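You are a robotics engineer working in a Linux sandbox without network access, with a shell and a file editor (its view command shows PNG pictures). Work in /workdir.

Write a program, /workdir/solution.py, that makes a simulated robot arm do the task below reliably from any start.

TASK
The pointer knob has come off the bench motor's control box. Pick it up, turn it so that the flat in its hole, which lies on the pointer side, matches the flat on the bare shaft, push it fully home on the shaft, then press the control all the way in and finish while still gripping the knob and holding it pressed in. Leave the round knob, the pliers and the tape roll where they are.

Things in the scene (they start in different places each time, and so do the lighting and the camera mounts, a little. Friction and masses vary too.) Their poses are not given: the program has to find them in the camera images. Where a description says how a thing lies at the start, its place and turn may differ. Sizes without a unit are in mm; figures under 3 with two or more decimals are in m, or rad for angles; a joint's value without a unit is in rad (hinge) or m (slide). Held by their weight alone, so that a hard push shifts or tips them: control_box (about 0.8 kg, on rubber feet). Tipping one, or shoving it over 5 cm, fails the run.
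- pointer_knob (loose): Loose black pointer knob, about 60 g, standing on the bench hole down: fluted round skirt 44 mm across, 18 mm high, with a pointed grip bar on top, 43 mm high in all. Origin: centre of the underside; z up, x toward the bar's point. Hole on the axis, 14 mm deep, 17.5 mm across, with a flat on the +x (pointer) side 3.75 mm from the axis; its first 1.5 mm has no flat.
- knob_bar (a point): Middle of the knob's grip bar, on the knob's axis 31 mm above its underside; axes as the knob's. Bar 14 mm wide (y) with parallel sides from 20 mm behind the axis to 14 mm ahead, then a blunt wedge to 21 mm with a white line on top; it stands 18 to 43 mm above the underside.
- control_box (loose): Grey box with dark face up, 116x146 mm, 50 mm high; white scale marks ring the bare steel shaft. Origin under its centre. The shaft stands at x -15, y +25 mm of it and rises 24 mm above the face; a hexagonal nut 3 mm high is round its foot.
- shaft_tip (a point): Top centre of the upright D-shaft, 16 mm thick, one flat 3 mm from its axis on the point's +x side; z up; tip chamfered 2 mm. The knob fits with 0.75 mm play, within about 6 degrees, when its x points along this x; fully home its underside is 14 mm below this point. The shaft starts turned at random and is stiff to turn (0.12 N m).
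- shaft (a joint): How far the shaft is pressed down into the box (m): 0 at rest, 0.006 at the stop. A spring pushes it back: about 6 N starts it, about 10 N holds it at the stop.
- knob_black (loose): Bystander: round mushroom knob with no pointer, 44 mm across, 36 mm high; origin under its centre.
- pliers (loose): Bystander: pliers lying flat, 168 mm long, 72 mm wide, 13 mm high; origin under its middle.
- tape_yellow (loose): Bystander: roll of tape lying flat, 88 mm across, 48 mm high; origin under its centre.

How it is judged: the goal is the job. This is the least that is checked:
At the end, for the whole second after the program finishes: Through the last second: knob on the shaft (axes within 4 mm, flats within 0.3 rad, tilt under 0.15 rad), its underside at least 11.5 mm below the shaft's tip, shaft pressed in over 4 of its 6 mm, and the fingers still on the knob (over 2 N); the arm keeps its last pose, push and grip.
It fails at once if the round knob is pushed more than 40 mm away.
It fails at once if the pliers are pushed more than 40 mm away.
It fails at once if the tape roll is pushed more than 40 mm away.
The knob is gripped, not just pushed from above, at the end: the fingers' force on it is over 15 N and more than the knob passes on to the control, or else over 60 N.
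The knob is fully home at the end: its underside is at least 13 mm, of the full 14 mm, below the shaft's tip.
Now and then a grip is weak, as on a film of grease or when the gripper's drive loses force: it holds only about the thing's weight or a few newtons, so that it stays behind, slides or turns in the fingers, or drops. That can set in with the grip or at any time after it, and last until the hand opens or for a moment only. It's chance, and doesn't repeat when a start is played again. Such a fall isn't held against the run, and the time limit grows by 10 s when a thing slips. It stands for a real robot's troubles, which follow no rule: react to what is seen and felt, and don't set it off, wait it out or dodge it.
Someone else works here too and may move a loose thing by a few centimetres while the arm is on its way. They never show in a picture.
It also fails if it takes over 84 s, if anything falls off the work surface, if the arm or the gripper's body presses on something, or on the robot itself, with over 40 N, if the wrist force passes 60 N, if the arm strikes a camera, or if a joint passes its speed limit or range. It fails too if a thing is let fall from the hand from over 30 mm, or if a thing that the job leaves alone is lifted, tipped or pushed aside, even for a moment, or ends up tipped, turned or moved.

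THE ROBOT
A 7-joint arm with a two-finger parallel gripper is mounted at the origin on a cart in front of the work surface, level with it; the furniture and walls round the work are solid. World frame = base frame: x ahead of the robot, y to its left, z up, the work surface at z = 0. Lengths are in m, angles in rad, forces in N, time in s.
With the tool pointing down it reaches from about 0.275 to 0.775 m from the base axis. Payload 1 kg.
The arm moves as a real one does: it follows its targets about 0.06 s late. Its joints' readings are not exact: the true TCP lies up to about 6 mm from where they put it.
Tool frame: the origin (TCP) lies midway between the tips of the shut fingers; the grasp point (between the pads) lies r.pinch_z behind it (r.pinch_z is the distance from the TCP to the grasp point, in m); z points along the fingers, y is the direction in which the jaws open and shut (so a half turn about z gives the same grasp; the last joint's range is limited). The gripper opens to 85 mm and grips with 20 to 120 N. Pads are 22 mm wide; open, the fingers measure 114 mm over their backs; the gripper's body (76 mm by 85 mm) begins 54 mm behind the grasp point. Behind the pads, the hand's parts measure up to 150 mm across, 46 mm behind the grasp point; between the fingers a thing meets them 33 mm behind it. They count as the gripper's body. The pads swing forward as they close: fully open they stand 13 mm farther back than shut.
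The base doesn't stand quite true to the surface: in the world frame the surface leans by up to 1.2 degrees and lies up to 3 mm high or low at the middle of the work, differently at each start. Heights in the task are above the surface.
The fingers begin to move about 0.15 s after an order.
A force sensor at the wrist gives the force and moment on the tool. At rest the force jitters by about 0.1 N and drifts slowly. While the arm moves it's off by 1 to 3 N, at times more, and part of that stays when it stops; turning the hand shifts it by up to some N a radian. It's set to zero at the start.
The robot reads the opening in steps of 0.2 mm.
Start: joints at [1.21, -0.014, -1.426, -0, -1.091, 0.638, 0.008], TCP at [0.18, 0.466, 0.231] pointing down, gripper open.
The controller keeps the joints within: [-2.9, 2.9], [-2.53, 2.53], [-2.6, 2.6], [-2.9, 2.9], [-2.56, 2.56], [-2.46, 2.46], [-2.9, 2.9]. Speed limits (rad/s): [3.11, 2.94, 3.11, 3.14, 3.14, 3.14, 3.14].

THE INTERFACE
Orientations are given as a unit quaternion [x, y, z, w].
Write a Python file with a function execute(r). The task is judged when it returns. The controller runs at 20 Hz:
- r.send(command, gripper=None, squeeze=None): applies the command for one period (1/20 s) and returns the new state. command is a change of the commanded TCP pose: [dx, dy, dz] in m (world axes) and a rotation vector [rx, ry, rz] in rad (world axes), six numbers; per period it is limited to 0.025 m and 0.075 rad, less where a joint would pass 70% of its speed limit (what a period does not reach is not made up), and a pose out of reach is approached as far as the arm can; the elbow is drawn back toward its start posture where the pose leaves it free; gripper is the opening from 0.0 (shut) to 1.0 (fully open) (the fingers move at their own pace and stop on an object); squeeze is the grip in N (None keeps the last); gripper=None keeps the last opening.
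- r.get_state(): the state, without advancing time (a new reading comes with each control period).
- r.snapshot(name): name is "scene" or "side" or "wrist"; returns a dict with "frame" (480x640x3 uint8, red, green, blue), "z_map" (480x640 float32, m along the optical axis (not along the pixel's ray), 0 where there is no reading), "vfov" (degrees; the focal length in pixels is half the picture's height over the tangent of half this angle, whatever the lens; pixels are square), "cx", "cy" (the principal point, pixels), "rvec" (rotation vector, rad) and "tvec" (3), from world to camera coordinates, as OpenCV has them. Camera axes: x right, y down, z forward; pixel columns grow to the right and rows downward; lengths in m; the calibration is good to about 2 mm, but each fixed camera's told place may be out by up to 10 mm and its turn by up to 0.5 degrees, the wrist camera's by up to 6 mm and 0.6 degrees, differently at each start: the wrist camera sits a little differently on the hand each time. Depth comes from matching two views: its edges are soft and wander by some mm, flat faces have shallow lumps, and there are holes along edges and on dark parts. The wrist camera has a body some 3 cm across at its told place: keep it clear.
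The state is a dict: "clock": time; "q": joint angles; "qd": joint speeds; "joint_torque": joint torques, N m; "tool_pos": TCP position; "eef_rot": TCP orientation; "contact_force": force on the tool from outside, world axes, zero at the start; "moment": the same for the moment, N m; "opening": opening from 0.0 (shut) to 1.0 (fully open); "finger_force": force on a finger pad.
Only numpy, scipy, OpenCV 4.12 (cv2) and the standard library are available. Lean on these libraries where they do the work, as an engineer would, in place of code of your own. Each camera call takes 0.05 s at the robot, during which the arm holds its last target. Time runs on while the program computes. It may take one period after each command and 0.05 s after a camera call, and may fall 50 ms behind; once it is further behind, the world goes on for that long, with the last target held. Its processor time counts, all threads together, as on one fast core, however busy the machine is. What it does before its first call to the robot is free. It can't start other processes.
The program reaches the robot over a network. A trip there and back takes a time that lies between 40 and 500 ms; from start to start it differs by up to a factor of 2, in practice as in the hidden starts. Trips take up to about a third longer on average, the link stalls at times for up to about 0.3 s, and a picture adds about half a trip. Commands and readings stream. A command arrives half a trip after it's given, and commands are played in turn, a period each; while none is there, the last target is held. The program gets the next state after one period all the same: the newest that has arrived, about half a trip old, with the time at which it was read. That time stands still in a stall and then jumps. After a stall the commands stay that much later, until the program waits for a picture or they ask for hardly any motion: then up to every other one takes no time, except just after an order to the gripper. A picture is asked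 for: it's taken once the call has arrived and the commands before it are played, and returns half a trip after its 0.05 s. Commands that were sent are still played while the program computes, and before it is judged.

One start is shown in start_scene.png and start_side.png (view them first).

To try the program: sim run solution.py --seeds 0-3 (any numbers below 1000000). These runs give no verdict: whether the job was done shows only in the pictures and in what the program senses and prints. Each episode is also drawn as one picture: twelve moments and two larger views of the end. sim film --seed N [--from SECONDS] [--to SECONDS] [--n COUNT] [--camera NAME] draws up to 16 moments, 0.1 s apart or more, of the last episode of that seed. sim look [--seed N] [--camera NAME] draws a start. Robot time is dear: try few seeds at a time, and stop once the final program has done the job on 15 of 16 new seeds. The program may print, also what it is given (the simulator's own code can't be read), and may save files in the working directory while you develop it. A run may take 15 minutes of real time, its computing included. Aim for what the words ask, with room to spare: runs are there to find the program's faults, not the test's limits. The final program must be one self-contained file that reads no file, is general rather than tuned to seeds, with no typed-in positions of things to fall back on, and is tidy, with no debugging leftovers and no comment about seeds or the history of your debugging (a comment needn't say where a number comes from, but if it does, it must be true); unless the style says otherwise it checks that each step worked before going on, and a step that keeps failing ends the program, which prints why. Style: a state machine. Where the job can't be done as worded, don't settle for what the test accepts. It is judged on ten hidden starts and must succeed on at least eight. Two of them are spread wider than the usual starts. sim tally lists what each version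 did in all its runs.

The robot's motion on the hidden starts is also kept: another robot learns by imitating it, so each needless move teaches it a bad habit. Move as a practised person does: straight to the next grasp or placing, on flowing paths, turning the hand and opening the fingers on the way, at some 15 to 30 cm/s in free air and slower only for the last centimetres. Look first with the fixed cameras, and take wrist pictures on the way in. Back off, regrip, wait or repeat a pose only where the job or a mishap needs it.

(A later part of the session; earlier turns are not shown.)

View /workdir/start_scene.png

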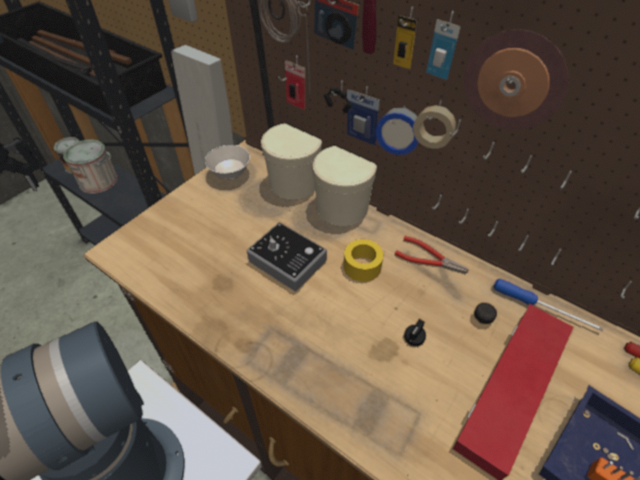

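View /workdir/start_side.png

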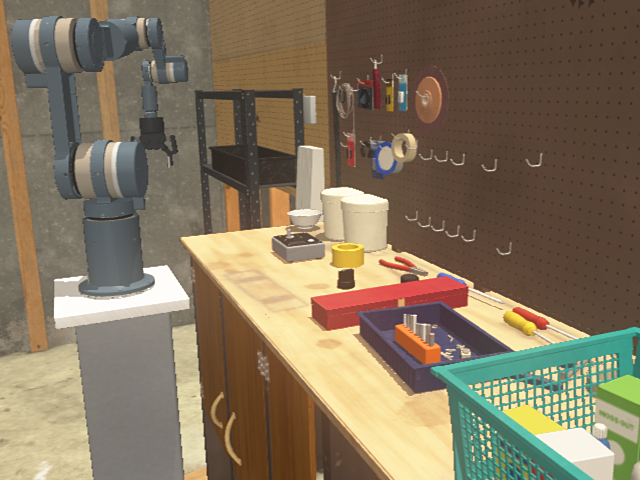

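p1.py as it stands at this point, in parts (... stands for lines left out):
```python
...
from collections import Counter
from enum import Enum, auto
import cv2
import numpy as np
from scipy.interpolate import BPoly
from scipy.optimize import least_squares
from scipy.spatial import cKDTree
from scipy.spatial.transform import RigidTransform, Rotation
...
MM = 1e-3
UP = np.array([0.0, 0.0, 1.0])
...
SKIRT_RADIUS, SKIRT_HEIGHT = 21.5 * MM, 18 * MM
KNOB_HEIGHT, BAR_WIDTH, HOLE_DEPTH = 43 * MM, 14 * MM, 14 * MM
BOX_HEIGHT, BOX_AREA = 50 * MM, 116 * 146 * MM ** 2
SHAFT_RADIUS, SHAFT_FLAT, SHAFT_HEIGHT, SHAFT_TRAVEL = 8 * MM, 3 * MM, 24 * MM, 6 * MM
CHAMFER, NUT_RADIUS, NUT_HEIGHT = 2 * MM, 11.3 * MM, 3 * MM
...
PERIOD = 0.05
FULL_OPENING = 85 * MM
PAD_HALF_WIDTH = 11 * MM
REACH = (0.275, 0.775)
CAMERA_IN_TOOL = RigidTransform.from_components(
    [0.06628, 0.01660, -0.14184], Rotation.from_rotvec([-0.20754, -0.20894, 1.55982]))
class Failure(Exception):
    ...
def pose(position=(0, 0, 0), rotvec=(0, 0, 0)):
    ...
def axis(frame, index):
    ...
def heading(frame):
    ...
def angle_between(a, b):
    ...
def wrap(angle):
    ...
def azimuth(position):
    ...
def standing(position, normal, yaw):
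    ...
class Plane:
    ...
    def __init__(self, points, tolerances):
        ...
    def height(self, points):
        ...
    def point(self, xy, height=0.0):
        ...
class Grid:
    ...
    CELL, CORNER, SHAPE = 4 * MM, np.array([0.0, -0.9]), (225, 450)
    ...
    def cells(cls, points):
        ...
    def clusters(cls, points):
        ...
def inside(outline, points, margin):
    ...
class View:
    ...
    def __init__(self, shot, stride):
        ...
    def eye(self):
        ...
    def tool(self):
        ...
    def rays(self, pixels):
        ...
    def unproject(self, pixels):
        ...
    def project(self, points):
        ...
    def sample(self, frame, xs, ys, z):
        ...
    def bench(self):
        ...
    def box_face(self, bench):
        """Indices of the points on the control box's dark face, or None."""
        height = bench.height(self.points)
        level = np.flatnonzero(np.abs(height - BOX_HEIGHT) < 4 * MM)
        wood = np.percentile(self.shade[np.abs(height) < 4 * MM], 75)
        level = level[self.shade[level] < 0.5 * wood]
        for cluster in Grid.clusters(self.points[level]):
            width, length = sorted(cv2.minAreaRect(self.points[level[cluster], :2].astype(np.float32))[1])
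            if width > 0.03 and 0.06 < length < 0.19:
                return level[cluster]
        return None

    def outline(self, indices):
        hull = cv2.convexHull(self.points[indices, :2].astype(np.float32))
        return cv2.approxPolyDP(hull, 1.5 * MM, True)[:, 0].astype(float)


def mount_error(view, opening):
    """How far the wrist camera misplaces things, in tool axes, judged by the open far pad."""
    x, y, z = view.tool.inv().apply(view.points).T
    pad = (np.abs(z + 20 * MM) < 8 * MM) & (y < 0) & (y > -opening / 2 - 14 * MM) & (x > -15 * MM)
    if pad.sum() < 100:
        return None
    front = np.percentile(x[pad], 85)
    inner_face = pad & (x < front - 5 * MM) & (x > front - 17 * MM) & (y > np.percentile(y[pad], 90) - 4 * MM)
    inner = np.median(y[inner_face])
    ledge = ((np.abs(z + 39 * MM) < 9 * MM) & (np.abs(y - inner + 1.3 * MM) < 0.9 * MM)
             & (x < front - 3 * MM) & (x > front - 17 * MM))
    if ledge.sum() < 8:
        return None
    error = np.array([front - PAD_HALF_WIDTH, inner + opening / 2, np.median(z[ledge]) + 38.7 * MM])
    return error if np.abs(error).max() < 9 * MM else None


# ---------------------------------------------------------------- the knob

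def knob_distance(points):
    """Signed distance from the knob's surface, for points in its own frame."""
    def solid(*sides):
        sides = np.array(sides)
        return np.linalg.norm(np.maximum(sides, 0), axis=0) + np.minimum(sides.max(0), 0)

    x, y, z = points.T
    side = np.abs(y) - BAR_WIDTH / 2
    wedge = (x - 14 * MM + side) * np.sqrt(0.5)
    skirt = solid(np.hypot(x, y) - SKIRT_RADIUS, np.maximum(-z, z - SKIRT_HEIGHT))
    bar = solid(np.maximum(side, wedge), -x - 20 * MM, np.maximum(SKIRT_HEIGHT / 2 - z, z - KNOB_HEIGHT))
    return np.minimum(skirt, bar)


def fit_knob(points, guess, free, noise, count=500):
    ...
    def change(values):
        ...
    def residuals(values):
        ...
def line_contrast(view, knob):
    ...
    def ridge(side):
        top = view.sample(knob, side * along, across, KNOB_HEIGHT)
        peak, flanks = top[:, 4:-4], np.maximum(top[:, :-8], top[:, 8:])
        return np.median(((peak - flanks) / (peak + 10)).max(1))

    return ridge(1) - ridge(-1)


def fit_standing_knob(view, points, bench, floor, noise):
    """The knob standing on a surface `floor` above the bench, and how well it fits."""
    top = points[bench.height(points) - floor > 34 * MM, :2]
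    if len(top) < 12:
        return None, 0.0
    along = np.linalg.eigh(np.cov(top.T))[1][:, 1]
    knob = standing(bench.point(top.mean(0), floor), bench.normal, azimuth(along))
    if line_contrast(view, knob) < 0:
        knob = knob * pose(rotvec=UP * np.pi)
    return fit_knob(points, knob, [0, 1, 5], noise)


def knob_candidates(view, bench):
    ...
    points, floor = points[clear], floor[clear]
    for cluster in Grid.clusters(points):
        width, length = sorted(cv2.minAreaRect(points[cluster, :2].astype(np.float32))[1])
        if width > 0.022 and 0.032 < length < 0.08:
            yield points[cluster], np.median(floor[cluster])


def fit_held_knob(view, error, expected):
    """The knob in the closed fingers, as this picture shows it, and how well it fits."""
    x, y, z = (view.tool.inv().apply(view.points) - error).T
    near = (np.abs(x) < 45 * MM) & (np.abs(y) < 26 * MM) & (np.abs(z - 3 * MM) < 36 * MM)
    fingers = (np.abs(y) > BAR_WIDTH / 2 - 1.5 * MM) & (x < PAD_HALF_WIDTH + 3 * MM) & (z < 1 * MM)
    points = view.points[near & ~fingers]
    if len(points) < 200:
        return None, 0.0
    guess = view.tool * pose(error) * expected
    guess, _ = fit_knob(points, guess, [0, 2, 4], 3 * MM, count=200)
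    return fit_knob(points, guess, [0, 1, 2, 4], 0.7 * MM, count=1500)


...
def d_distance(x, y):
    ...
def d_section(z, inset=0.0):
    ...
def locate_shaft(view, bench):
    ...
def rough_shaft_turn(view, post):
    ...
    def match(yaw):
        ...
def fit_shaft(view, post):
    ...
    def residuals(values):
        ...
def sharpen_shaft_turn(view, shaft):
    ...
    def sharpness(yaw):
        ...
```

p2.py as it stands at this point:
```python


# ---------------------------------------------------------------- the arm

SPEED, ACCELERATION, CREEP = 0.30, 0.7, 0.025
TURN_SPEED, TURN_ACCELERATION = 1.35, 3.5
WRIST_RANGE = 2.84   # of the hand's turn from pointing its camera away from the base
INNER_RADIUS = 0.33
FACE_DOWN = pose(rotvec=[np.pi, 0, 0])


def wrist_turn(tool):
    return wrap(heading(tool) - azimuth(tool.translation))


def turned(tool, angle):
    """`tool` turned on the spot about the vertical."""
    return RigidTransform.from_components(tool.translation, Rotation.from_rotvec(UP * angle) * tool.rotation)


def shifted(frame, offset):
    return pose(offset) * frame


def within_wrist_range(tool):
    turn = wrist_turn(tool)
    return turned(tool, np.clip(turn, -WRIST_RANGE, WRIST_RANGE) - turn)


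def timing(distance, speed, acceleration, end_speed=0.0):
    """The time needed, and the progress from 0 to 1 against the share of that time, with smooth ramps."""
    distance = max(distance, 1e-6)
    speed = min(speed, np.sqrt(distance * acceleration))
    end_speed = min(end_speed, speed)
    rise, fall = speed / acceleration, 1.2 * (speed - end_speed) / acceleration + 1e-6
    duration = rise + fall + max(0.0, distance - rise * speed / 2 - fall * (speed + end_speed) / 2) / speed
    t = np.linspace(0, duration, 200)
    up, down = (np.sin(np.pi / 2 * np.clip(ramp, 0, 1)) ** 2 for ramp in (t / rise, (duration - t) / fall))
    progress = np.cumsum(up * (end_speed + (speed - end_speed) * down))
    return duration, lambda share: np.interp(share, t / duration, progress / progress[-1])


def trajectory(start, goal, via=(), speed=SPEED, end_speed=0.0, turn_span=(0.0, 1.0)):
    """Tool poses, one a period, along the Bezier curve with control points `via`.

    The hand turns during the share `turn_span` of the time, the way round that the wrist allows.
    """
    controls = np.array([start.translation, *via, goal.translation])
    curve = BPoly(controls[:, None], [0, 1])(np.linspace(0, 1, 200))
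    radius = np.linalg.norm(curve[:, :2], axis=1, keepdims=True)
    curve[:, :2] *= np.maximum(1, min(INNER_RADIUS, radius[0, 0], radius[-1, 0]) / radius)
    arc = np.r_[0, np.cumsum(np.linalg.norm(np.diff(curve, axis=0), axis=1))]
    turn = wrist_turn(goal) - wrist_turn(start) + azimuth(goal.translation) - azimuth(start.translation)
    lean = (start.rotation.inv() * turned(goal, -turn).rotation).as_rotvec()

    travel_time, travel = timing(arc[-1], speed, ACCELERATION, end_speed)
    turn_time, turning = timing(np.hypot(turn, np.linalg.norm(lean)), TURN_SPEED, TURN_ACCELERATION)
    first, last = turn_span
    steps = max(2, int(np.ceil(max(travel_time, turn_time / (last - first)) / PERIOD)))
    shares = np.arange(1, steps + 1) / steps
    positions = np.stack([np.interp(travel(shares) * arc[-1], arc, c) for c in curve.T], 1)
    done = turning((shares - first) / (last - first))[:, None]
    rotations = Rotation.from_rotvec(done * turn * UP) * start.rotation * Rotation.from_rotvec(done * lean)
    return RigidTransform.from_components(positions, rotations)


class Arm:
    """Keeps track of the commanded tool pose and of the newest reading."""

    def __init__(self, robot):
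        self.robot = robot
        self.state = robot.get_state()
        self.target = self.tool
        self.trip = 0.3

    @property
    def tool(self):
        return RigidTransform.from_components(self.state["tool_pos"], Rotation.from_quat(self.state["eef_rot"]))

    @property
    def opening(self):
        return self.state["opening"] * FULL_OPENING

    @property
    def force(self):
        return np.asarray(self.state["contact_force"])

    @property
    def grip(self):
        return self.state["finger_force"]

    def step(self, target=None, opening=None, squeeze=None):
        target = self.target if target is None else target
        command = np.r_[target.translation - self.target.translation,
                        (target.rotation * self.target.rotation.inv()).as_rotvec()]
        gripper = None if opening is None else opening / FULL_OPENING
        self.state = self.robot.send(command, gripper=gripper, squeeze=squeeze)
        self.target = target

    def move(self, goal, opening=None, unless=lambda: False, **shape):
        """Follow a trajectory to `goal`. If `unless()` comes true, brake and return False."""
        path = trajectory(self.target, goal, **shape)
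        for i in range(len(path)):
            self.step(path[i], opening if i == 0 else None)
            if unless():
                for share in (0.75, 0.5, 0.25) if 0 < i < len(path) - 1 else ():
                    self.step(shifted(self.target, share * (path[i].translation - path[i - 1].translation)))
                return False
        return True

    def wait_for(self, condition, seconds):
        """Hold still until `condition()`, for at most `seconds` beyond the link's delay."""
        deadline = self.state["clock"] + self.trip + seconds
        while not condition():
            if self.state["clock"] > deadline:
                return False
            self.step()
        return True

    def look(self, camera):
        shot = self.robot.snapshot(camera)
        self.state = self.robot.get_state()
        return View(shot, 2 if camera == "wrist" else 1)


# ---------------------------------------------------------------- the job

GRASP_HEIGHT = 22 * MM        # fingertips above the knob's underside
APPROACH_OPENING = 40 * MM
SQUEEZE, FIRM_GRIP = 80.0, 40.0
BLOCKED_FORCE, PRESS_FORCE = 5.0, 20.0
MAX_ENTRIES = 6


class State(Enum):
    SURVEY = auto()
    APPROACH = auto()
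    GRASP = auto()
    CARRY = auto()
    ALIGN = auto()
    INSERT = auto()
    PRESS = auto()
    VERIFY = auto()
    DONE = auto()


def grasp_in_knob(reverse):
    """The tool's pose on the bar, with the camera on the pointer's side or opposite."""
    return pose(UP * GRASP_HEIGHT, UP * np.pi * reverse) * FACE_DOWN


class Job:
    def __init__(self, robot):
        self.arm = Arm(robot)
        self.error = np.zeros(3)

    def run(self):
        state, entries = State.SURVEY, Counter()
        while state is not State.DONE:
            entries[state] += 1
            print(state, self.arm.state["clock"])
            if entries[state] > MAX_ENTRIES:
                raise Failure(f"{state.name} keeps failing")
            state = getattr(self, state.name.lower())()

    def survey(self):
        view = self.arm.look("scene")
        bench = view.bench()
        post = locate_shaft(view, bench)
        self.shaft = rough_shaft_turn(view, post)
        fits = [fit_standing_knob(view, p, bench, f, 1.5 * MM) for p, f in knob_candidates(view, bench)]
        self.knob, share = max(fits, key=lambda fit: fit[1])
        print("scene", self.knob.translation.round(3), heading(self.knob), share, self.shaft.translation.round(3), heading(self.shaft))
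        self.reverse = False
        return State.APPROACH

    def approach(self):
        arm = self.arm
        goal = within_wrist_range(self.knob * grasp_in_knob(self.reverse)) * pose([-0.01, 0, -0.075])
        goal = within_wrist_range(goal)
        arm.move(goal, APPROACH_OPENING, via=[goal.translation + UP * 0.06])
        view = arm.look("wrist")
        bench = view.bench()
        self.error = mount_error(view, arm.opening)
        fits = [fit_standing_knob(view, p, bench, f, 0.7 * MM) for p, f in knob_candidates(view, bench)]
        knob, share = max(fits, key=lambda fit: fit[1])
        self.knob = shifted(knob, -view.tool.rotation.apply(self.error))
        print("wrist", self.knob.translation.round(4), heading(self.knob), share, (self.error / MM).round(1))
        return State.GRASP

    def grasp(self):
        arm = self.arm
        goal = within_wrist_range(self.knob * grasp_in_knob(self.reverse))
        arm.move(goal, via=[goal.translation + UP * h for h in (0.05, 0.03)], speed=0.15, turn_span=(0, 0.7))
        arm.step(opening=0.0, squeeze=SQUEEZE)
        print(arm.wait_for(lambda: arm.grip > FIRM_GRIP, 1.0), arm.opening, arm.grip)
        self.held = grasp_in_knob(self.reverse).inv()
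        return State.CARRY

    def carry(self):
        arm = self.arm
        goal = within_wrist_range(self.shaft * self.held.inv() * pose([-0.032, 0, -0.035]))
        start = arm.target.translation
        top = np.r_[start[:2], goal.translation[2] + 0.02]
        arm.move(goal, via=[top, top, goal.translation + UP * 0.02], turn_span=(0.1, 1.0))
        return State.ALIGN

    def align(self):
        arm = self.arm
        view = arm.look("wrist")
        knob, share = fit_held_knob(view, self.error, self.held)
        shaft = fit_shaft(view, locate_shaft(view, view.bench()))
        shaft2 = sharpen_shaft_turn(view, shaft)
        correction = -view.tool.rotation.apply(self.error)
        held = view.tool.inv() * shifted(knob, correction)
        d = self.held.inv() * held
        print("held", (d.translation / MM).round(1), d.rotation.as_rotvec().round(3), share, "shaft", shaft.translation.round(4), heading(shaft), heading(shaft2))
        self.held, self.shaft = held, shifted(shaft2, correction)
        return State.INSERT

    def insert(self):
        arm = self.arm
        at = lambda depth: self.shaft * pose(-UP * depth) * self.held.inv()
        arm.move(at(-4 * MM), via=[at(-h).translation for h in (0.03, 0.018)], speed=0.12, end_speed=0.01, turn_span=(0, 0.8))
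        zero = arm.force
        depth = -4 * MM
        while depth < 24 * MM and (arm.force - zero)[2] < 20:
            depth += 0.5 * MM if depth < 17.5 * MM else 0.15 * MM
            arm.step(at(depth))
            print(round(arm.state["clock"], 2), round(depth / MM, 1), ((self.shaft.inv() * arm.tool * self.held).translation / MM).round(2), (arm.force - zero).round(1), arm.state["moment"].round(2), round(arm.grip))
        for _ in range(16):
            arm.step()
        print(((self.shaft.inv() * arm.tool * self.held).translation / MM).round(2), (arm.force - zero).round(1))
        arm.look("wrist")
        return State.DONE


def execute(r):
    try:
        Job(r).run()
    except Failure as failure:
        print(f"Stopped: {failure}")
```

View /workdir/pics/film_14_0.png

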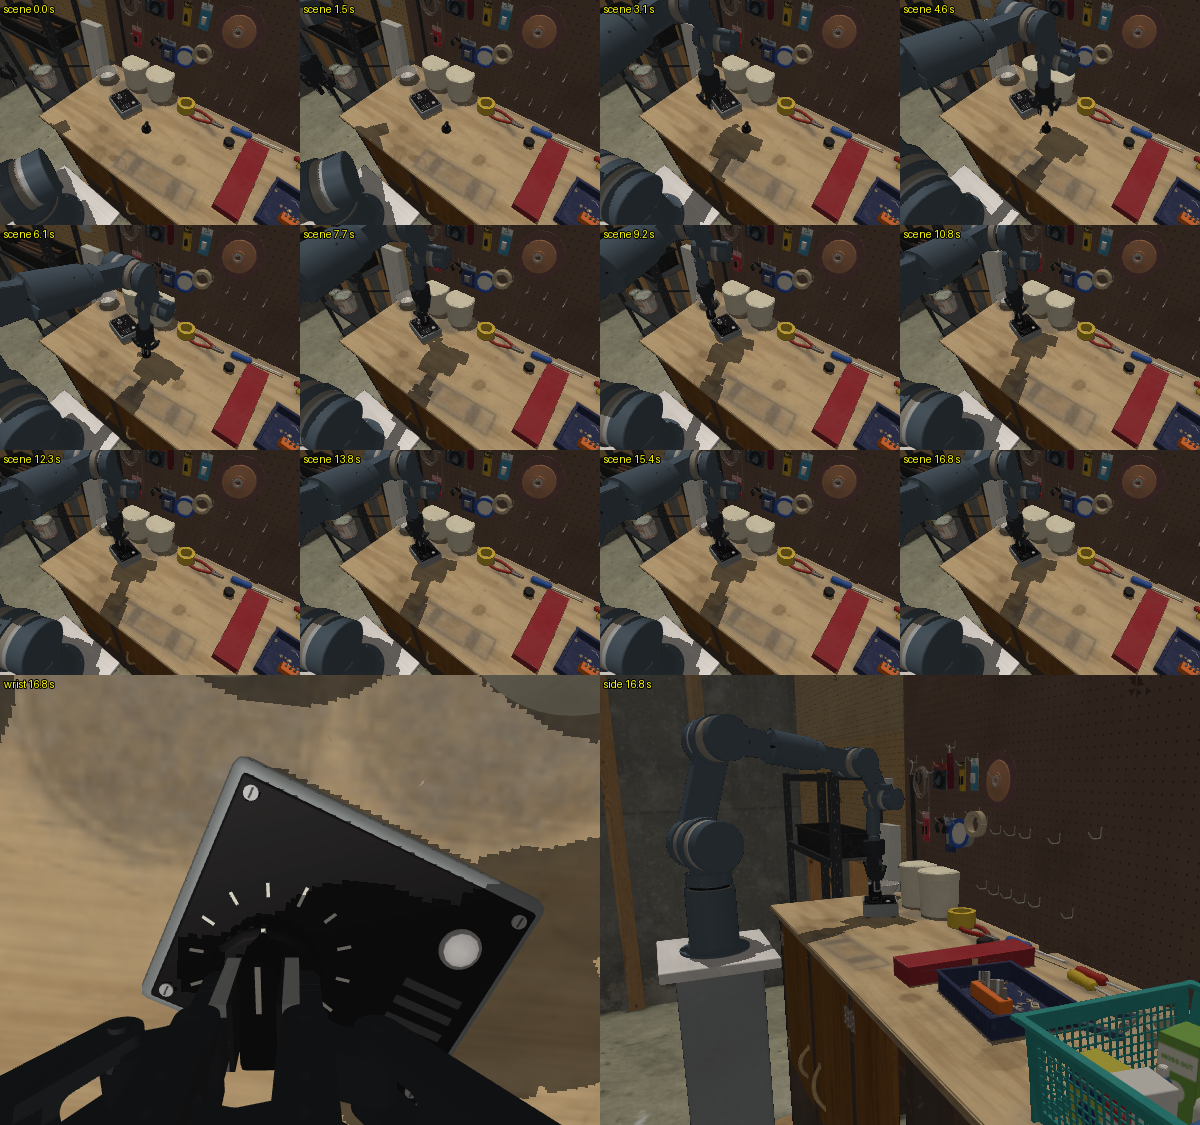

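```bash
cd /workdir; python3 - <<'E'
s=open('p1.py').read()
a=s.index('def fit_standing_knob');b=s.index('def fit_held_knob')
s=s[:a]+'''def fit_standing_knob(view, points, bench, noise):
    """The knob standing hole down among `points`, and how well it fits."""
    height = bench.height(points)
    summit = np.percentile(height, 92)
    top = points[height > summit - 8 * MM, :2]
    along = np.linalg.eigh(np.cov(top.T))[1][:, 1]
    knob = standing(bench.point(top.mean(0), summit - KNOB_HEIGHT), bench.normal, azimuth(along))
    if line_contrast(view, knob) < 0:
        knob = knob * pose(rotvec=UP * np.pi)
    knob, share = fit_knob(points, knob, [0, 1, 2, 5], noise)
    return knob, share if bench.height(knob.translation) > -4 * MM else 0.0


def fit_fallen_knob(view, points, noise):
    """The knob lying any way up among `points`, and how well it fits."""
    few = points[::max(1, len(points) // 120)]
    sight = points.mean(0) - view.eye
    middle = points.mean(0) + 9 * MM * sight / np.linalg.norm(sight)
    turns = Rotation.random(600, rng=0)
    local = (few - middle) @ turns.as_matrix() + 19 * MM * UP
    misfit = np.abs(knob_distance(local.reshape(-1, 3))).reshape(len(turns), -1).mean(1)
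    guesses = [RigidTransform.from_components(middle, turns[i]) * pose(-19 * MM * UP) for i in np.argsort(misfit)[:12]]
    rough = [fit_knob(few, guess, ALL_WAYS, 2 * MM)[0] for guess in guesses]
    rough.sort(key=lambda knob: np.minimum(np.abs(knob_distance(knob.inv().apply(few))), 3 * noise).sum())
    knob, share = fit_knob(points, rough[0], ALL_WAYS, noise)
    if line_contrast(view, knob) < -0.1:
        return fit_knob(points, knob * pose(rotvec=UP * np.pi), ALL_WAYS, noise)
    return knob, share


def dark_lumps(view, bench):
    """The points of each dark, knob-sized thing on the bench or on the box."""
    height = bench.height(view.points)
    wood = np.percentile(view.shade[np.abs(height) < 4 * MM], 75)
    dark = (view.shade < 0.5 * wood) & (height > 8 * MM) & (height < 0.125)
    points, height = view.points[dark], height[dark]
    face = view.box_face(bench)
    on_box = np.zeros(len(points), bool) if face is None else inside(view.outline(face), points, 7 * MM)
    points = points[np.where(on_box, height > BOX_HEIGHT + 7 * MM, height < 0.065)]
    lumps = [points[cluster] for cluster in Grid.clusters(points)]
    sizes = [sorted(cv2.minAreaRect(lump[:, :2].astype(np.float32))[1]) for lump in lumps]
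    return [lump for lump, (width, length) in zip(lumps, sizes) if width > 0.02 and 0.032 < length < 0.1]


def find_knob(view, bench, lumps, noise):
    """The pose of the pointer knob if it is one of `lumps`, else None."""
    for fit in (lambda lump: fit_standing_knob(view, lump, bench, noise),
                lambda lump: fit_fallen_knob(view, lump, noise)):
        knob, share = max(map(fit, lumps), key=lambda result: result[1], default=(None, 0.0))
        print("fit", round(share, 2), len(lumps))  #DBG
        if share > GOOD_FIT:
            return knob
    return None


'''+s[b:]
s=s.replace('''def knob_distance''','''ALL_WAYS = [0, 1, 2, 3, 4, 5]
GOOD_FIT = 0.8


def knob_distance''').replace('''the knob

ALL''','''the knob

ALL''')
s=s.replace('''    """The knob in the closed fingers, as this picture shows it, and how well it fits."""''','''    """The knob in the closed fingers as this picture shows it, or None. The pads fix its roll and yaw."""''')
s=s.replace('''        return None, 0.0
    guess = view.tool * pose(error) * expected
    guess, _ = fit_knob(points, guess, [0, 2, 4], 3 * MM, count=200)
    return fit_knob(points, guess, [0, 1, 2, 4], 0.7 * MM, count=1500)
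''','''        return None
    guess = view.tool * pose(error) * expected
    guess, _ = fit_knob(points, guess, [0, 2, 4], 3 * MM, count=200)
    knob, share = fit_knob(points, guess, [0, 1, 2, 4], 0.7 * MM, count=1500)
    print("heldfit", round(share, 2))  #DBG
    return knob if share > GOOD_FIT else None
''')
open('p1.py','w').write(s)

s=open('p2.py').read()
a=s.index('    def wait_for')
s=s[:a]+'''    def wait_for(self, condition, seconds):
        """Hold still until `condition()`, for at most `seconds` beyond the link's delay."""
        deadline = self.clock + self.delay + seconds
        while not condition():
            if self.clock > deadline:
                return False
            self.step()
        return True

    def look(self, camera):
        asked = self.clock
        shot = self.robot.snapshot(camera)
        self.state = self.robot.get_state()
        self.delay = np.clip(self.clock - asked, 0.25, 1.0)
        return View(shot, 2 if camera == "wrist" else 1)


# ---------------------------------------------------------------- the job

GRASP_HEIGHT = 22 * MM                       # of the fingertips above the knob's underside
KNOB_LOOK = np.array([-12, 0, -75]) * MM     # from the grasp, in tool axes
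SHAFT_LOOK = np.array([-38, 0, -38]) * MM    # from the knob touching the shaft's tip, in tool axes
SQUEEZE, FIRM_GRIP = 80.0, 50.0
TOUCH_FORCE, PRESS_FORCE, EXCESS_FORCE = 3.5, 15.0, 36.0
LEAD = SHAFT_TRAVEL + 4 * MM                 # the shaft's spring and the arm's give take up this much push
MAX_ENTRIES = 7


class State(Enum):
    SURVEY = auto()
    APPROACH = auto()
    GRASP = auto()
    CARRY = auto()
    ALIGN = auto()
    INSERT = auto()
    PRESS = auto()
    VERIFY = auto()
    DONE = auto()
    SEARCH = auto()
    PUT_BACK = auto()
    BACK_OFF = auto()
    REGRIP = auto()
    STAND_UP = auto()


def grasp_in_knob(reverse):
    """The tool's pose on the bar, with the camera on the pointer's side or opposite."""
    return pose(UP * GRASP_HEIGHT, UP * np.pi * reverse) * FACE_DOWN


def is_upright(knob):
    return angle_between(axis(knob, 2), UP) < 0.6


class Job:
    """The state machine. Each state is a method that returns the next state."""

    def __init__(self, robot):
        self.arm = Arm(robot)
        self.entries = Counter()
        self.trouble = "no cause was seen"
        self.camera_error = np.zeros(3)
        self.knob = None            # where it rests, in the world
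        self.shaft = None           # its tip at rest, in the world
        self.held = None            # the knob in the tool's frame
        self.reverse = False
        self.slipped = False
        self.surroundings = None    # points standing above the bench
        self.bystanders = []        # places of the other dark lumps
        self.bench = None
        self.force_zero = np.zeros(3)
        self.pushed = self.free_depth = 0.0

    def run(self):
        state = State.SURVEY
        while state is not State.DONE:
            self.entries[state] += 1
            print(state.name, round(self.arm.clock, 2))  #DBG
            if self.entries[state] > MAX_ENTRIES:
                raise Failure(f"{state.name} was tried {MAX_ENTRIES} times; last trouble: {self.trouble}")
            state = getattr(self, state.name.lower())()

    def mishap(self, trouble, remedy):
        self.trouble = trouble
        print(f"{self.arm.clock:.1f} s: {trouble}")
        return remedy

    # ------------------------------------------------------------ helpers

    def corrected(self, view, frame):
        """`frame`, seen by the wrist camera, with the camera's mounting error taken out."""
        return shifted(frame, -view.tool.rotation.apply(self.camera_error))

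    def new_lumps(self, view, bench):
        return [lump for lump in dark_lumps(view, bench)
                if all(np.linalg.norm(lump.mean(0)[:2] - other) > 25 * MM for other in self.bystanders)]

    def travel(self, goal, **options):
        """Rise, cross and come down on `goal` in one sweep, clear of what lies between."""
        start, end = self.arm.target.translation, goal.translation
        under = self.surroundings[cKDTree(np.linspace(start, end, 30)[:, :2]).query(
            self.surroundings[:, :2], distance_upper_bound=0.04)[0] < np.inf]
        top = max(end[2] + 0.02, under[:, 2].max(initial=0.0) + GRASP_HEIGHT + 0.04)
        rise = [np.r_[start[:2], top]] * 2 if start[2] < top - 0.03 else []
        span = (0.12 if rise else 0.0, 1.0)
        return self.arm.move(goal, via=[*rise, np.r_[end[:2], top]], turn_span=span, **options)

    def choose_grasp(self):
        """Grip the bar the way round that needs least turning and suits both the pick and the shaft."""
        def cost(reverse):
            pick, place = self.knob * grasp_in_knob(reverse), self.shaft * grasp_in_knob(reverse)
            turns = [wrist_turn(tool) for tool in (self.arm.target, pick, place)]
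            camera = (pick * CAMERA_IN_TOOL).translation
            crowded = np.sum(np.linalg.norm(self.surroundings - camera, axis=1) < 0.045) > 3
            return (np.abs(np.diff(turns)).sum() + 0.5 * reverse + 20 * crowded
                    + 10 * (abs(turns[2]) > WRIST_RANGE - self.shaft_doubt))

        self.reverse = min((False, True), key=cost)

    def knob_lost(self):
        return self.arm.opening < BAR_WIDTH / 2

    def close_on_bar(self):
        arm = self.arm
        arm.step(opening=0.0, squeeze=SQUEEZE)
        arm.wait_for(lambda: self.knob_lost() or (arm.grip > FIRM_GRIP and arm.opening < BAR_WIDTH + MM), 0.9)
        self.held, self.slipped = grasp_in_knob(self.reverse).inv(), False
        return arm.grip > FIRM_GRIP and BAR_WIDTH / 2 < arm.opening < BAR_WIDTH + MM

    def release(self, opening=APPROACH_OPENING):
        self.arm.step(opening=opening)
        self.arm.wait_for(lambda: self.arm.opening > opening - 5 * MM, 0.6)

    def tool_at(self, depth):
        """The tool's pose with the knob's underside `depth` below the tip of the shaft at rest."""
        return self.shaft * pose(-UP * depth) * self.held.inv()

    def depth(self):
        return -(self.shaft.inv() * self.arm.tool * self.held).translation[2]

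    def load(self):
        return (self.arm.force - self.force_zero) @ axis(self.shaft, 2)

    def push(self, until=lambda: False):
        """Push down the shaft, never far ahead of where the knob was last felt to move freely.

        Ends on a firm stop, at the deepest the fingertips can need to go, or when `until()`.
        """
        arm = self.arm
        deepest = HOLE_DEPTH + LEAD + 6 * MM + GRASP_HEIGHT - self.held.inv().translation[2] * -1 - 2 * GRASP_HEIGHT
        moving_until = arm.clock
        while not until() and not self.knob_lost() and self.load() < EXCESS_FORCE:
            if self.depth() < -MM:
                self.force_zero += 0.3 * (arm.force - self.force_zero)
            elif self.load() < TOUCH_FORCE:
                self.free_depth = max(self.free_depth, self.depth())
            ahead = min(self.free_depth + LEAD, deepest) - self.pushed
            if ahead > 0.3 * MM:
                moving_until = arm.clock + arm.delay
            elif self.load() > PRESS_FORCE or (arm.clock > moving_until and self.pushed > deepest - MM):
                return
            elif arm.clock > moving_until:
                self.free_depth += MM
            self.pushed += np.clip(0.35 * ahead, 0, CREEP * PERIOD)
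            arm.step(self.tool_at(self.pushed))

    # ------------------------------------------------------------ the job's steps

    def survey(self):
        """Find the shaft and the knob with the scene camera."""
        view = self.arm.look("scene")
        self.bench = view.bench()
        post = locate_shaft(view, self.bench)
        if post is None:
            return self.mishap("the control box is not in the scene picture", State.SURVEY)
        self.shaft, self.shaft_doubt = rough_shaft_turn(view, post), 0.7
        height = self.bench.height(view.points)
        self.surroundings = view.points[(height > 12 * MM) & (height < 0.22) & (view.points[:, 0] > 0.28)][::3]
        lumps = dark_lumps(view, self.bench)
        self.knob = find_knob(view, self.bench, lumps, 1.5 * MM)
        if self.knob is None:
            return self.mishap("the pointer knob is not in the scene picture", State.SURVEY)
        places = [lump.mean(0)[:2] for lump in lumps]
        self.bystanders = [place for place in places if np.linalg.norm(place - self.knob.translation[:2]) > 0.03]
        print("scene", self.knob.translation.round(3), round(heading(self.knob), 2), self.shaft.translation.round(3), round(heading(self.shaft), 2))  #DBG
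        return State.APPROACH

    def approach(self):
        """Go to just above the knob and see where it is now."""
        arm = self.arm
        if is_upright(self.knob):
            self.choose_grasp()
            above = self.knob * grasp_in_knob(self.reverse)
        else:
            above = self.tool_over_fallen_knob()
        self.travel(within_wrist_range(within_wrist_range(above) * pose(KNOB_LOOK)), opening=APPROACH_OPENING)
        view = arm.look("wrist")
        error = mount_error(view, arm.opening)
        if error is not None:
            self.camera_error = error
        bench = view.bench()
        knob = find_knob(view, bench, self.new_lumps(view, bench), 0.7 * MM)
        if knob is None:
            return self.mishap("the knob is not under the hand", State.SEARCH)
        self.knob = self.corrected(view, knob)
        print("wrist", self.knob.translation.round(4), round(heading(self.knob), 2), axis(self.knob, 2).round(2), error if error is None else (error / MM).round(1))  #DBG
        return State.GRASP if is_upright(self.knob) else State.STAND_UP

    def grasp(self):
        """Come down on the bar and close on it."""
        arm = self.arm
        self.choose_grasp()
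        goal = within_wrist_range(self.knob * grasp_in_knob(self.reverse))
        zero = arm.force
        via = [goal.apply([0, 0, -height]) for height in (0.055, 0.03)]
        if not arm.move(goal, via=via, speed=0.15, turn_span=(0, 0.55), unless=lambda: (arm.force - zero)[2] > 12):
            return self.mishap("the fingers met something on the way down", State.APPROACH)
        if self.close_on_bar():
            return State.CARRY
        self.release()
        return self.mishap("the grip on the bar is not firm", State.APPROACH)

    def carry(self):
        """Bring the knob to just short of the shaft, where the camera sees both."""
        goal = within_wrist_range(within_wrist_range(self.tool_at(0.0)) * pose(SHAFT_LOOK))
        if not self.travel(goal, unless=self.knob_lost):
            return self.mishap("the knob slipped out of the fingers", State.SEARCH)
        return State.ALIGN

    def align(self):
        """Measure the held knob and the shaft in one picture."""
        arm = self.arm
        view = arm.look("wrist")
        if self.knob_lost():
            return self.mishap("the knob slipped out of the fingers", State.SEARCH)
        nominal = grasp_in_knob(self.reverse).inv()
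        knob = fit_held_knob(view, self.camera_error, nominal)
        if knob is None:
            return self.mishap("the knob does not sit properly in the fingers", State.PUT_BACK)
        self.held = view.tool.inv() * self.corrected(view, knob)
        slip = nominal.inv() * self.held
        print("held", (slip.translation / MM).round(1), slip.rotation.as_rotvec().round(3), round(arm.grip))  #DBG
        self.slipped = arm.grip < FIRM_GRIP or slip.rotation.magnitude() > 0.08 or abs(slip.translation[2]) > 3 * MM
        if slip.rotation.magnitude() > 0.35:
            return self.mishap("the knob has turned in the fingers", State.PUT_BACK)

        post = locate_shaft(view, view.bench())
        shaft = None if post is None else fit_shaft(view, post)
        if shaft is None:
            place = self.shaft.apply([-0.02 * (-1) ** self.reverse, 0, 0.03]) if post is None else self.corrected(view, post).translation
            self.shaft = shifted(self.shaft, place - self.shaft.translation)
            return self.mishap("the shaft is not in clear view", State.CARRY)
        print("shaft", shaft.translation.round(4), round(heading(shaft), 3), round(heading(sharpen_shaft_turn(view, shaft)), 3))  #DBG
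        self.shaft, self.shaft_doubt = self.corrected(view, sharpen_shaft_turn(view, shaft)), 0.1
        if abs(wrist_turn(self.tool_at(0.0))) > WRIST_RANGE + 0.03:
            return self.mishap("the wrist cannot turn the knob far enough with this grip", State.PUT_BACK)
        if abs(wrist_turn(self.tool_at(0.0)) - wrist_turn(arm.target)) > 1.2:
            return State.CARRY
        return State.INSERT

    def insert(self):
        """Slip the knob over the shaft until the flats have engaged."""
        arm = self.arm
        # After a jam, try a little to either side of the turn that was seen.
        self.shaft = self.shaft * pose(rotvec=UP * (0.0, 0.08, -0.08)[self.entries[State.BACK_OFF] % 3])
        self.pushed, self.free_depth, self.force_zero = -5 * MM, 0.0, arm.force.copy()
        via = [self.tool_at(-height).translation for height in (0.03, 0.02)]
        arm.move(self.tool_at(self.pushed), via=via, speed=0.1, end_speed=CREEP, turn_span=(0, 0.8), unless=self.knob_lost)
        self.push(until=lambda: self.free_depth > HOLE_DEPTH - 4 * MM)
        if self.knob_lost():
            return self.mishap("the knob slipped out of the fingers", State.SEARCH)
        if self.depth() < HOLE_DEPTH - 4 * MM or self.load() > PRESS_FORCE and self.depth() < HOLE_DEPTH + 2 * MM:
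            return self.mishap("the knob jammed on the shaft's tip", State.BACK_OFF)
        return State.PRESS

    def press(self):
        """Push the knob home and the shaft down to its stop."""
        self.push()
        return State.VERIFY

    def verify(self):
        """Check the push and the grip by feel, and the knob's height above the box by sight."""
        arm = self.arm
        view = arm.look("wrist")
        knob = fit_held_knob(view, self.camera_error, self.held)
        if knob is None:
            return self.mishap("the knob does not sit properly in the fingers", State.SEARCH if self.knob_lost() else State.REGRIP)
        x, y, z = self.shaft.inv().apply(view.points - view.tool.rotation.apply(self.camera_error)).T
        face = (np.abs(z + SHAFT_HEIGHT) < 3 * MM) & (np.abs(np.hypot(x, y) - 38 * MM) < 10 * MM)
        if face.sum() < 100:
            return self.mishap("the box is not under the knob", State.BACK_OFF)
        gap = Plane(view.points[face], [3 * MM, 2 * MM]).height(knob.translation)
        excess = gap - (SHAFT_HEIGHT - HOLE_DEPTH - SHAFT_TRAVEL)
        print("verify gap", round(gap / MM, 2), "load", round(self.load(), 1), "depth", round(self.depth() / MM, 1), "free", round(self.free_depth / MM, 1), "grip", round(arm.grip), (arm.force - self.force_zero).round(1), arm.clock)  #DBG
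        if excess > SHAFT_TRAVEL + MM or excess < -2 * MM:
            return self.mishap("the knob is not on the shaft", State.BACK_OFF)
        if arm.grip < FIRM_GRIP:
            return self.mishap("the grip has gone weak", State.REGRIP)
        if self.load() < PRESS_FORCE - 2:
            return self.mishap("the control is not pressed to its stop", State.PRESS)
        if excess > MM:
            return self.mishap("the knob is not fully home", State.BACK_OFF)
        return State.DONE

    # ------------------------------------------------------------ remedies

    def search(self):
        raise Failure("search")

    def put_back(self):
        raise Failure("put_back")

    def back_off(self):
        """Lift the knob straight off the shaft for another try."""
        self.arm.move(self.tool_at(-8 * MM), speed=0.08)
        return State.CARRY

    def regrip(self):
        raise Failure("regrip")


def execute(r):
    try:
        Job(r).run()
        print("The knob is home, gripped and held pressed in.")
    except Failure as failure:
        print(f"Stopped: {failure}")
'''
s=s.replace("        self.trip = 0.3\n","""        self.delay = 0.5    # from an order to the reading that shows it

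    @property
    def clock(self):
        return self.state["clock"]
""")
s=s.replace("SQUEEZE, FIRM_GRIP = 80.0, 50.0","APPROACH_OPENING = 40 * MM\nSQUEEZE, FIRM_GRIP = 80.0, 50.0")
s=s.replace("deepest = HOLE_DEPTH + LEAD + 6 * MM + GRASP_HEIGHT - self.held.inv().translation[2] * -1 - 2 * GRASP_HEIGHT","deepest = HOLE_DEPTH + LEAD + 2 * MM + self.held.inv().translation[2] - SKIRT_HEIGHT")
s=s.replace("        self.held = None ","        self.shaft_doubt = np.pi    # how far off its turn may be\n        self.held = None ")
open('p2.py','w').write(s)
E
cat p1.py p2.py rec.py > dev.py; sim run dev.py --seeds 2-9
```

```text
seed 2: ran (17.55 s, 0.12 s of it while the program computed)
  peaks (forces smoothed over 0.04 s; joint_speed as a share of its limit): {'wrist_N': 24.51, 'joint_speed': 0.55}; upsets: ['pointer_knob was moved 19 mm at 2.3 s']
  printed:
    SURVEY 0.0
    fit 0.93 5
    scene [0.368 0.262 0.001] -2.56 [ 0.54  -0.101  0.069] 0.26
    APPROACH 0.49
    fit 0.93 1
    wrist [0.3934 0.2422 0.0021] 0.39 [-0.   -0.02  1.  ] [-4.5  2.3 -2.1]
    GRASP 3.49
    CARRY 9.26
    ALIGN 11.22
    heldfit 0.94
    held [-0.9 -0.2 -0.8] [0.    0.011 0.   ] 78
    shaft [ 0.5426 -0.1131  0.0748] 0.321 0.321
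    INSERT 12.07
    PRESS 14.41
    VERIFY 15.18
    heldfit 0.41
    16.0 s: the knob does not sit properly in the fingers
    REGRIP 15.99
    Stopped: regrip
    d/r21503573.pkl
seed 3: ran (17.61 s, 0.1 s of it while the program computed)
  peaks (forces smoothed over 0.04 s; joint_speed as a share of its limit): {'wrist_N': 19.08, 'joint_speed': 0.42}; upsets: ['pointer_knob was moved 25 mm at 1.7 s']
  printed:
    SURVEY 0.0
    fit 0.96 3
    scene [ 0.46   0.203 -0.007] -0.12 [ 0.497 -0.181  0.067] -0.26
    APPROACH 0.42
    fit 0.93 1
    wrist [ 0.449   0.2207 -0.0026] 3.05 [-0.02 -0.01  1.  ] [-0.2  1.6 -4.3]
    GRASP 2.99
    CARRY 8.78
    ALIGN 12.08
    heldfit 0.94
    held [-0.8 -0.1 -0.7] [0.    0.014 0.   ] 78
    shaft [ 0.4993 -0.1862  0.0748] -0.356 -0.328
    INSERT 12.75
    PRESS 14.9
    VERIFY 15.5
    heldfit 0.4
    16.1 s: the knob does not sit properly in the fingers
    REGRIP 16.12
    Stopped: regrip
    d/r21504136.pkl
seed 4: ran (13.72 s, 0.18 s of it while the program computed)
  peaks (forces smoothed over 0.04 s; joint_speed as a share of its limit): {'wrist_N': 38.53, 'joint_speed': 0.49}
  printed:
    SURVEY 0.0
    fit 0.97 7
    scene [ 0.599 -0.084  0.003] 2.64 [0.562 0.134 0.079] -0.52
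    APPROACH 0.32
    fit 0.96 2
    wrist [ 0.6046 -0.0894  0.0031] 2.65 [0.01 0.01 1.  ] [0.8 1.6 1.1]
    GRASP 3.91
    CARRY 5.41
    ALIGN 8.6
    heldfit 0.94
    held [-0.9 -0.1 -0.8] [ 0.     0.006 -0.   ] 83
    shaft [0.5726 0.1268 0.0757] -0.269 -0.227
    INSERT 9.11
    PRESS 11.22
    VERIFY 11.77
    heldfit 0.41
    12.3 s: the knob does not sit properly in the fingers
    REGRIP 12.28
    Stopped: regrip
    d/r21501300.pkl
seed 5: ran (15.74 s, 0.15 s of it while the program computed)
  peaks (forces smoothed over 0.04 s; joint_speed as a share of its limit): {'wrist_N': 20.86, 'joint_speed': 0.46}
  printed:
    SURVEY 0.0
    fit 0.89 8
    scene [ 0.637 -0.315 -0.007] 1.38 [0.458 0.324 0.078] -0.52
    APPROACH 0.41
    fit 0.96 2
    wrist [ 0.6338 -0.3206 -0.0045] 1.49 [-0.   -0.02  1.  ] [4.3 3.  0.4]
    GRASP 4.83
    CARRY 6.42
    ALIGN 9.53
    heldfit 0.96
    held [-0.4 -0.1  0.6] [-0.     0.007  0.   ] 79
    shaft [0.465  0.3183 0.0799] 0.24 0.24
    INSERT 10.21
    PRESS 12.89
    VERIFY 13.56
    heldfit 0.4
    14.2 s: the knob does not sit properly in the fingers
    REGRIP 14.2
    Stopped: regrip
    d/r21502640.pkl
seed 6: ran (19.22 s, 0.11 s of it while the program computed)
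  peaks (forces smoothed over 0.04 s; joint_speed as a share of its limit): {'wrist_N': 18.73, 'joint_speed': 0.54}
  printed:
    SURVEY 0.0
    fit 0.95 4
    scene [ 0.627 -0.125  0.007] -0.74 [0.437 0.171 0.085] -0.52
    APPROACH 0.45
    fit 0.95 3
    wrist [ 0.6209 -0.1335  0.0032] 2.43 [ 0.01 -0.01  1.  ] [-0.8  3.3 -5.2]
    GRASP 4.4
    CARRY 10.28
    ALIGN 13.24
    heldfit 0.94
    held [ 0.1 -0.  -2.3] [ 0.    -0.002  0.   ] 83
    shaft [0.4363 0.1621 0.0857] -0.524 -0.454
    INSERT 14.07
    PRESS 16.32
    VERIFY 16.98
    heldfit 0.39
    17.7 s: the knob does not sit properly in the fingers
    REGRIP 17.69
    Stopped: regrip
    d/r21532853.pkl
seed 7: ran (23.35 s, 0.14 s of it while the program computed)
  peaks (forces smoothed over 0.04 s; joint_speed as a share of its limit): {'wrist_N': 24.5, 'joint_speed': 0.42}
  printed:
    SURVEY 0.0
    fit 0.9 9
    scene [0.497 0.302 0.005] -1.69 [ 0.47  -0.105  0.071] -0.52
    APPROACH 0.52
    fit 0.94 1
    wrist [0.5043 0.2997 0.0066] 1.36 [-0.01 -0.02  1.  ] [-0.5 -0.1 -4.1]
    GRASP 4.15
    CARRY 9.93
    ALIGN 12.07
    heldfit 0.94
    held [-1.2  0.1 -0.8] [0.    0.018 0.   ] 79
    shaft [ 0.4769 -0.1082  0.0777] -0.269 -0.269
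    INSERT 13.06
    15.7 s: the knob jammed on the shaft's tip
    BACK_OFF 15.72
    CARRY 16.2
    ALIGN 17.02
    heldfit 0.92
    held [-0.6  0.1 -5.6] [-0.    -0.005  0.   ] 82
    shaft [ 0.4764 -0.1082  0.0778] -0.259 -0.273
    INSERT 17.84
    PRESS 20.13
    VERIFY 20.93
    heldfit 0.4
    21.8 s: the knob does not sit properly in the fingers
    REGRIP 21.8
    Stopped: regrip
    d/r21538273.pkl
seed 8: ran (13.68 s, 0.15 s of it while the program computed)
  peaks (forces smoothed over 0.04 s; joint_speed as a share of its limit): {'wrist_N': 24.61, 'joint_speed': 0.35}; upsets: ['pointer_knob was moved 16 mm at 3.3 s']
  printed:
    SURVEY 0.0
    fit 0.97 4
    scene [ 0.464 -0.209  0.001] -0.89 [0.503 0.218 0.073] -0.26
    APPROACH 0.39
    fit 0.95 1
    wrist [ 0.4623 -0.1951  0.0031] -0.92 [0.01 0.   1.  ] [-1.6 -0.5 -2.4]
    GRASP 4.21
    CARRY 5.72
    ALIGN 7.87
    heldfit 0.95
    held [ 1.8 -0.1  0.9] [-0.     0.006 -0.   ] 78
    shaft [0.4951 0.2185 0.0793] 0.206 0.178
    INSERT 8.47
    PRESS 10.88
    VERIFY 11.62
    heldfit 0.43
    12.2 s: the knob does not sit properly in the fingers
    REGRIP 12.22
    Stopped: regrip
    d/r21527292.pkl
seed 9: ran (12.37 s, 0.18 s of it while the program computed)
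  peaks (forces smoothed over 0.04 s; joint_speed as a share of its limit): {'wrist_N': 14.52, 'joint_speed': 0.52}; upsets: ['pointer_knob was moved 22 mm at 2.3 s']
  printed:
    SURVEY 0.0
    fit 0.93 7
    scene [0.597 0.262 0.005] -0.05 [ 0.479 -0.066  0.08 ] 0.0
    APPROACH 0.36
    fit 0.94 1
    wrist [5.845e-01 2.436e-01 3.000e-04] -0.07 [0.02 0.   1.  ] [-0.1  3.9 -3.4]
    GRASP 3.18
    CARRY 4.73
    ALIGN 10.32
    heldfit 0.95
    held [ 1.6  0.2 -0.1] [-0.    -0.003 -0.   ] 80
    shaft [ 0.4872 -0.0659  0.081 ] 0.028 0.028
    10.9 s: the wrist cannot turn the knob far enough with this grip
    PUT_BACK 10.87
    Stopped: put_back
    d/r21525688.pkl
seed 2 drawn, picture: /workdir/pics/film_22_2.png
seed 3 drawn, picture: /workdir/pics/film_22_3.png
seed 4 drawn, picture: /workdir/pics/film_22_4.png
seed 5 drawn, picture: /workdir/pics/film_22_5.png
seed 6 drawn, picture: /workdir/pics/film_22_6.png
seed 7 drawn, picture: /workdir/pics/film_22_7.png
seed 8 drawn, picture: /workdir/pics/film_22_8.png
seed 9 drawn, picture: /workdir/pics/film_22_9.png
8 run
```

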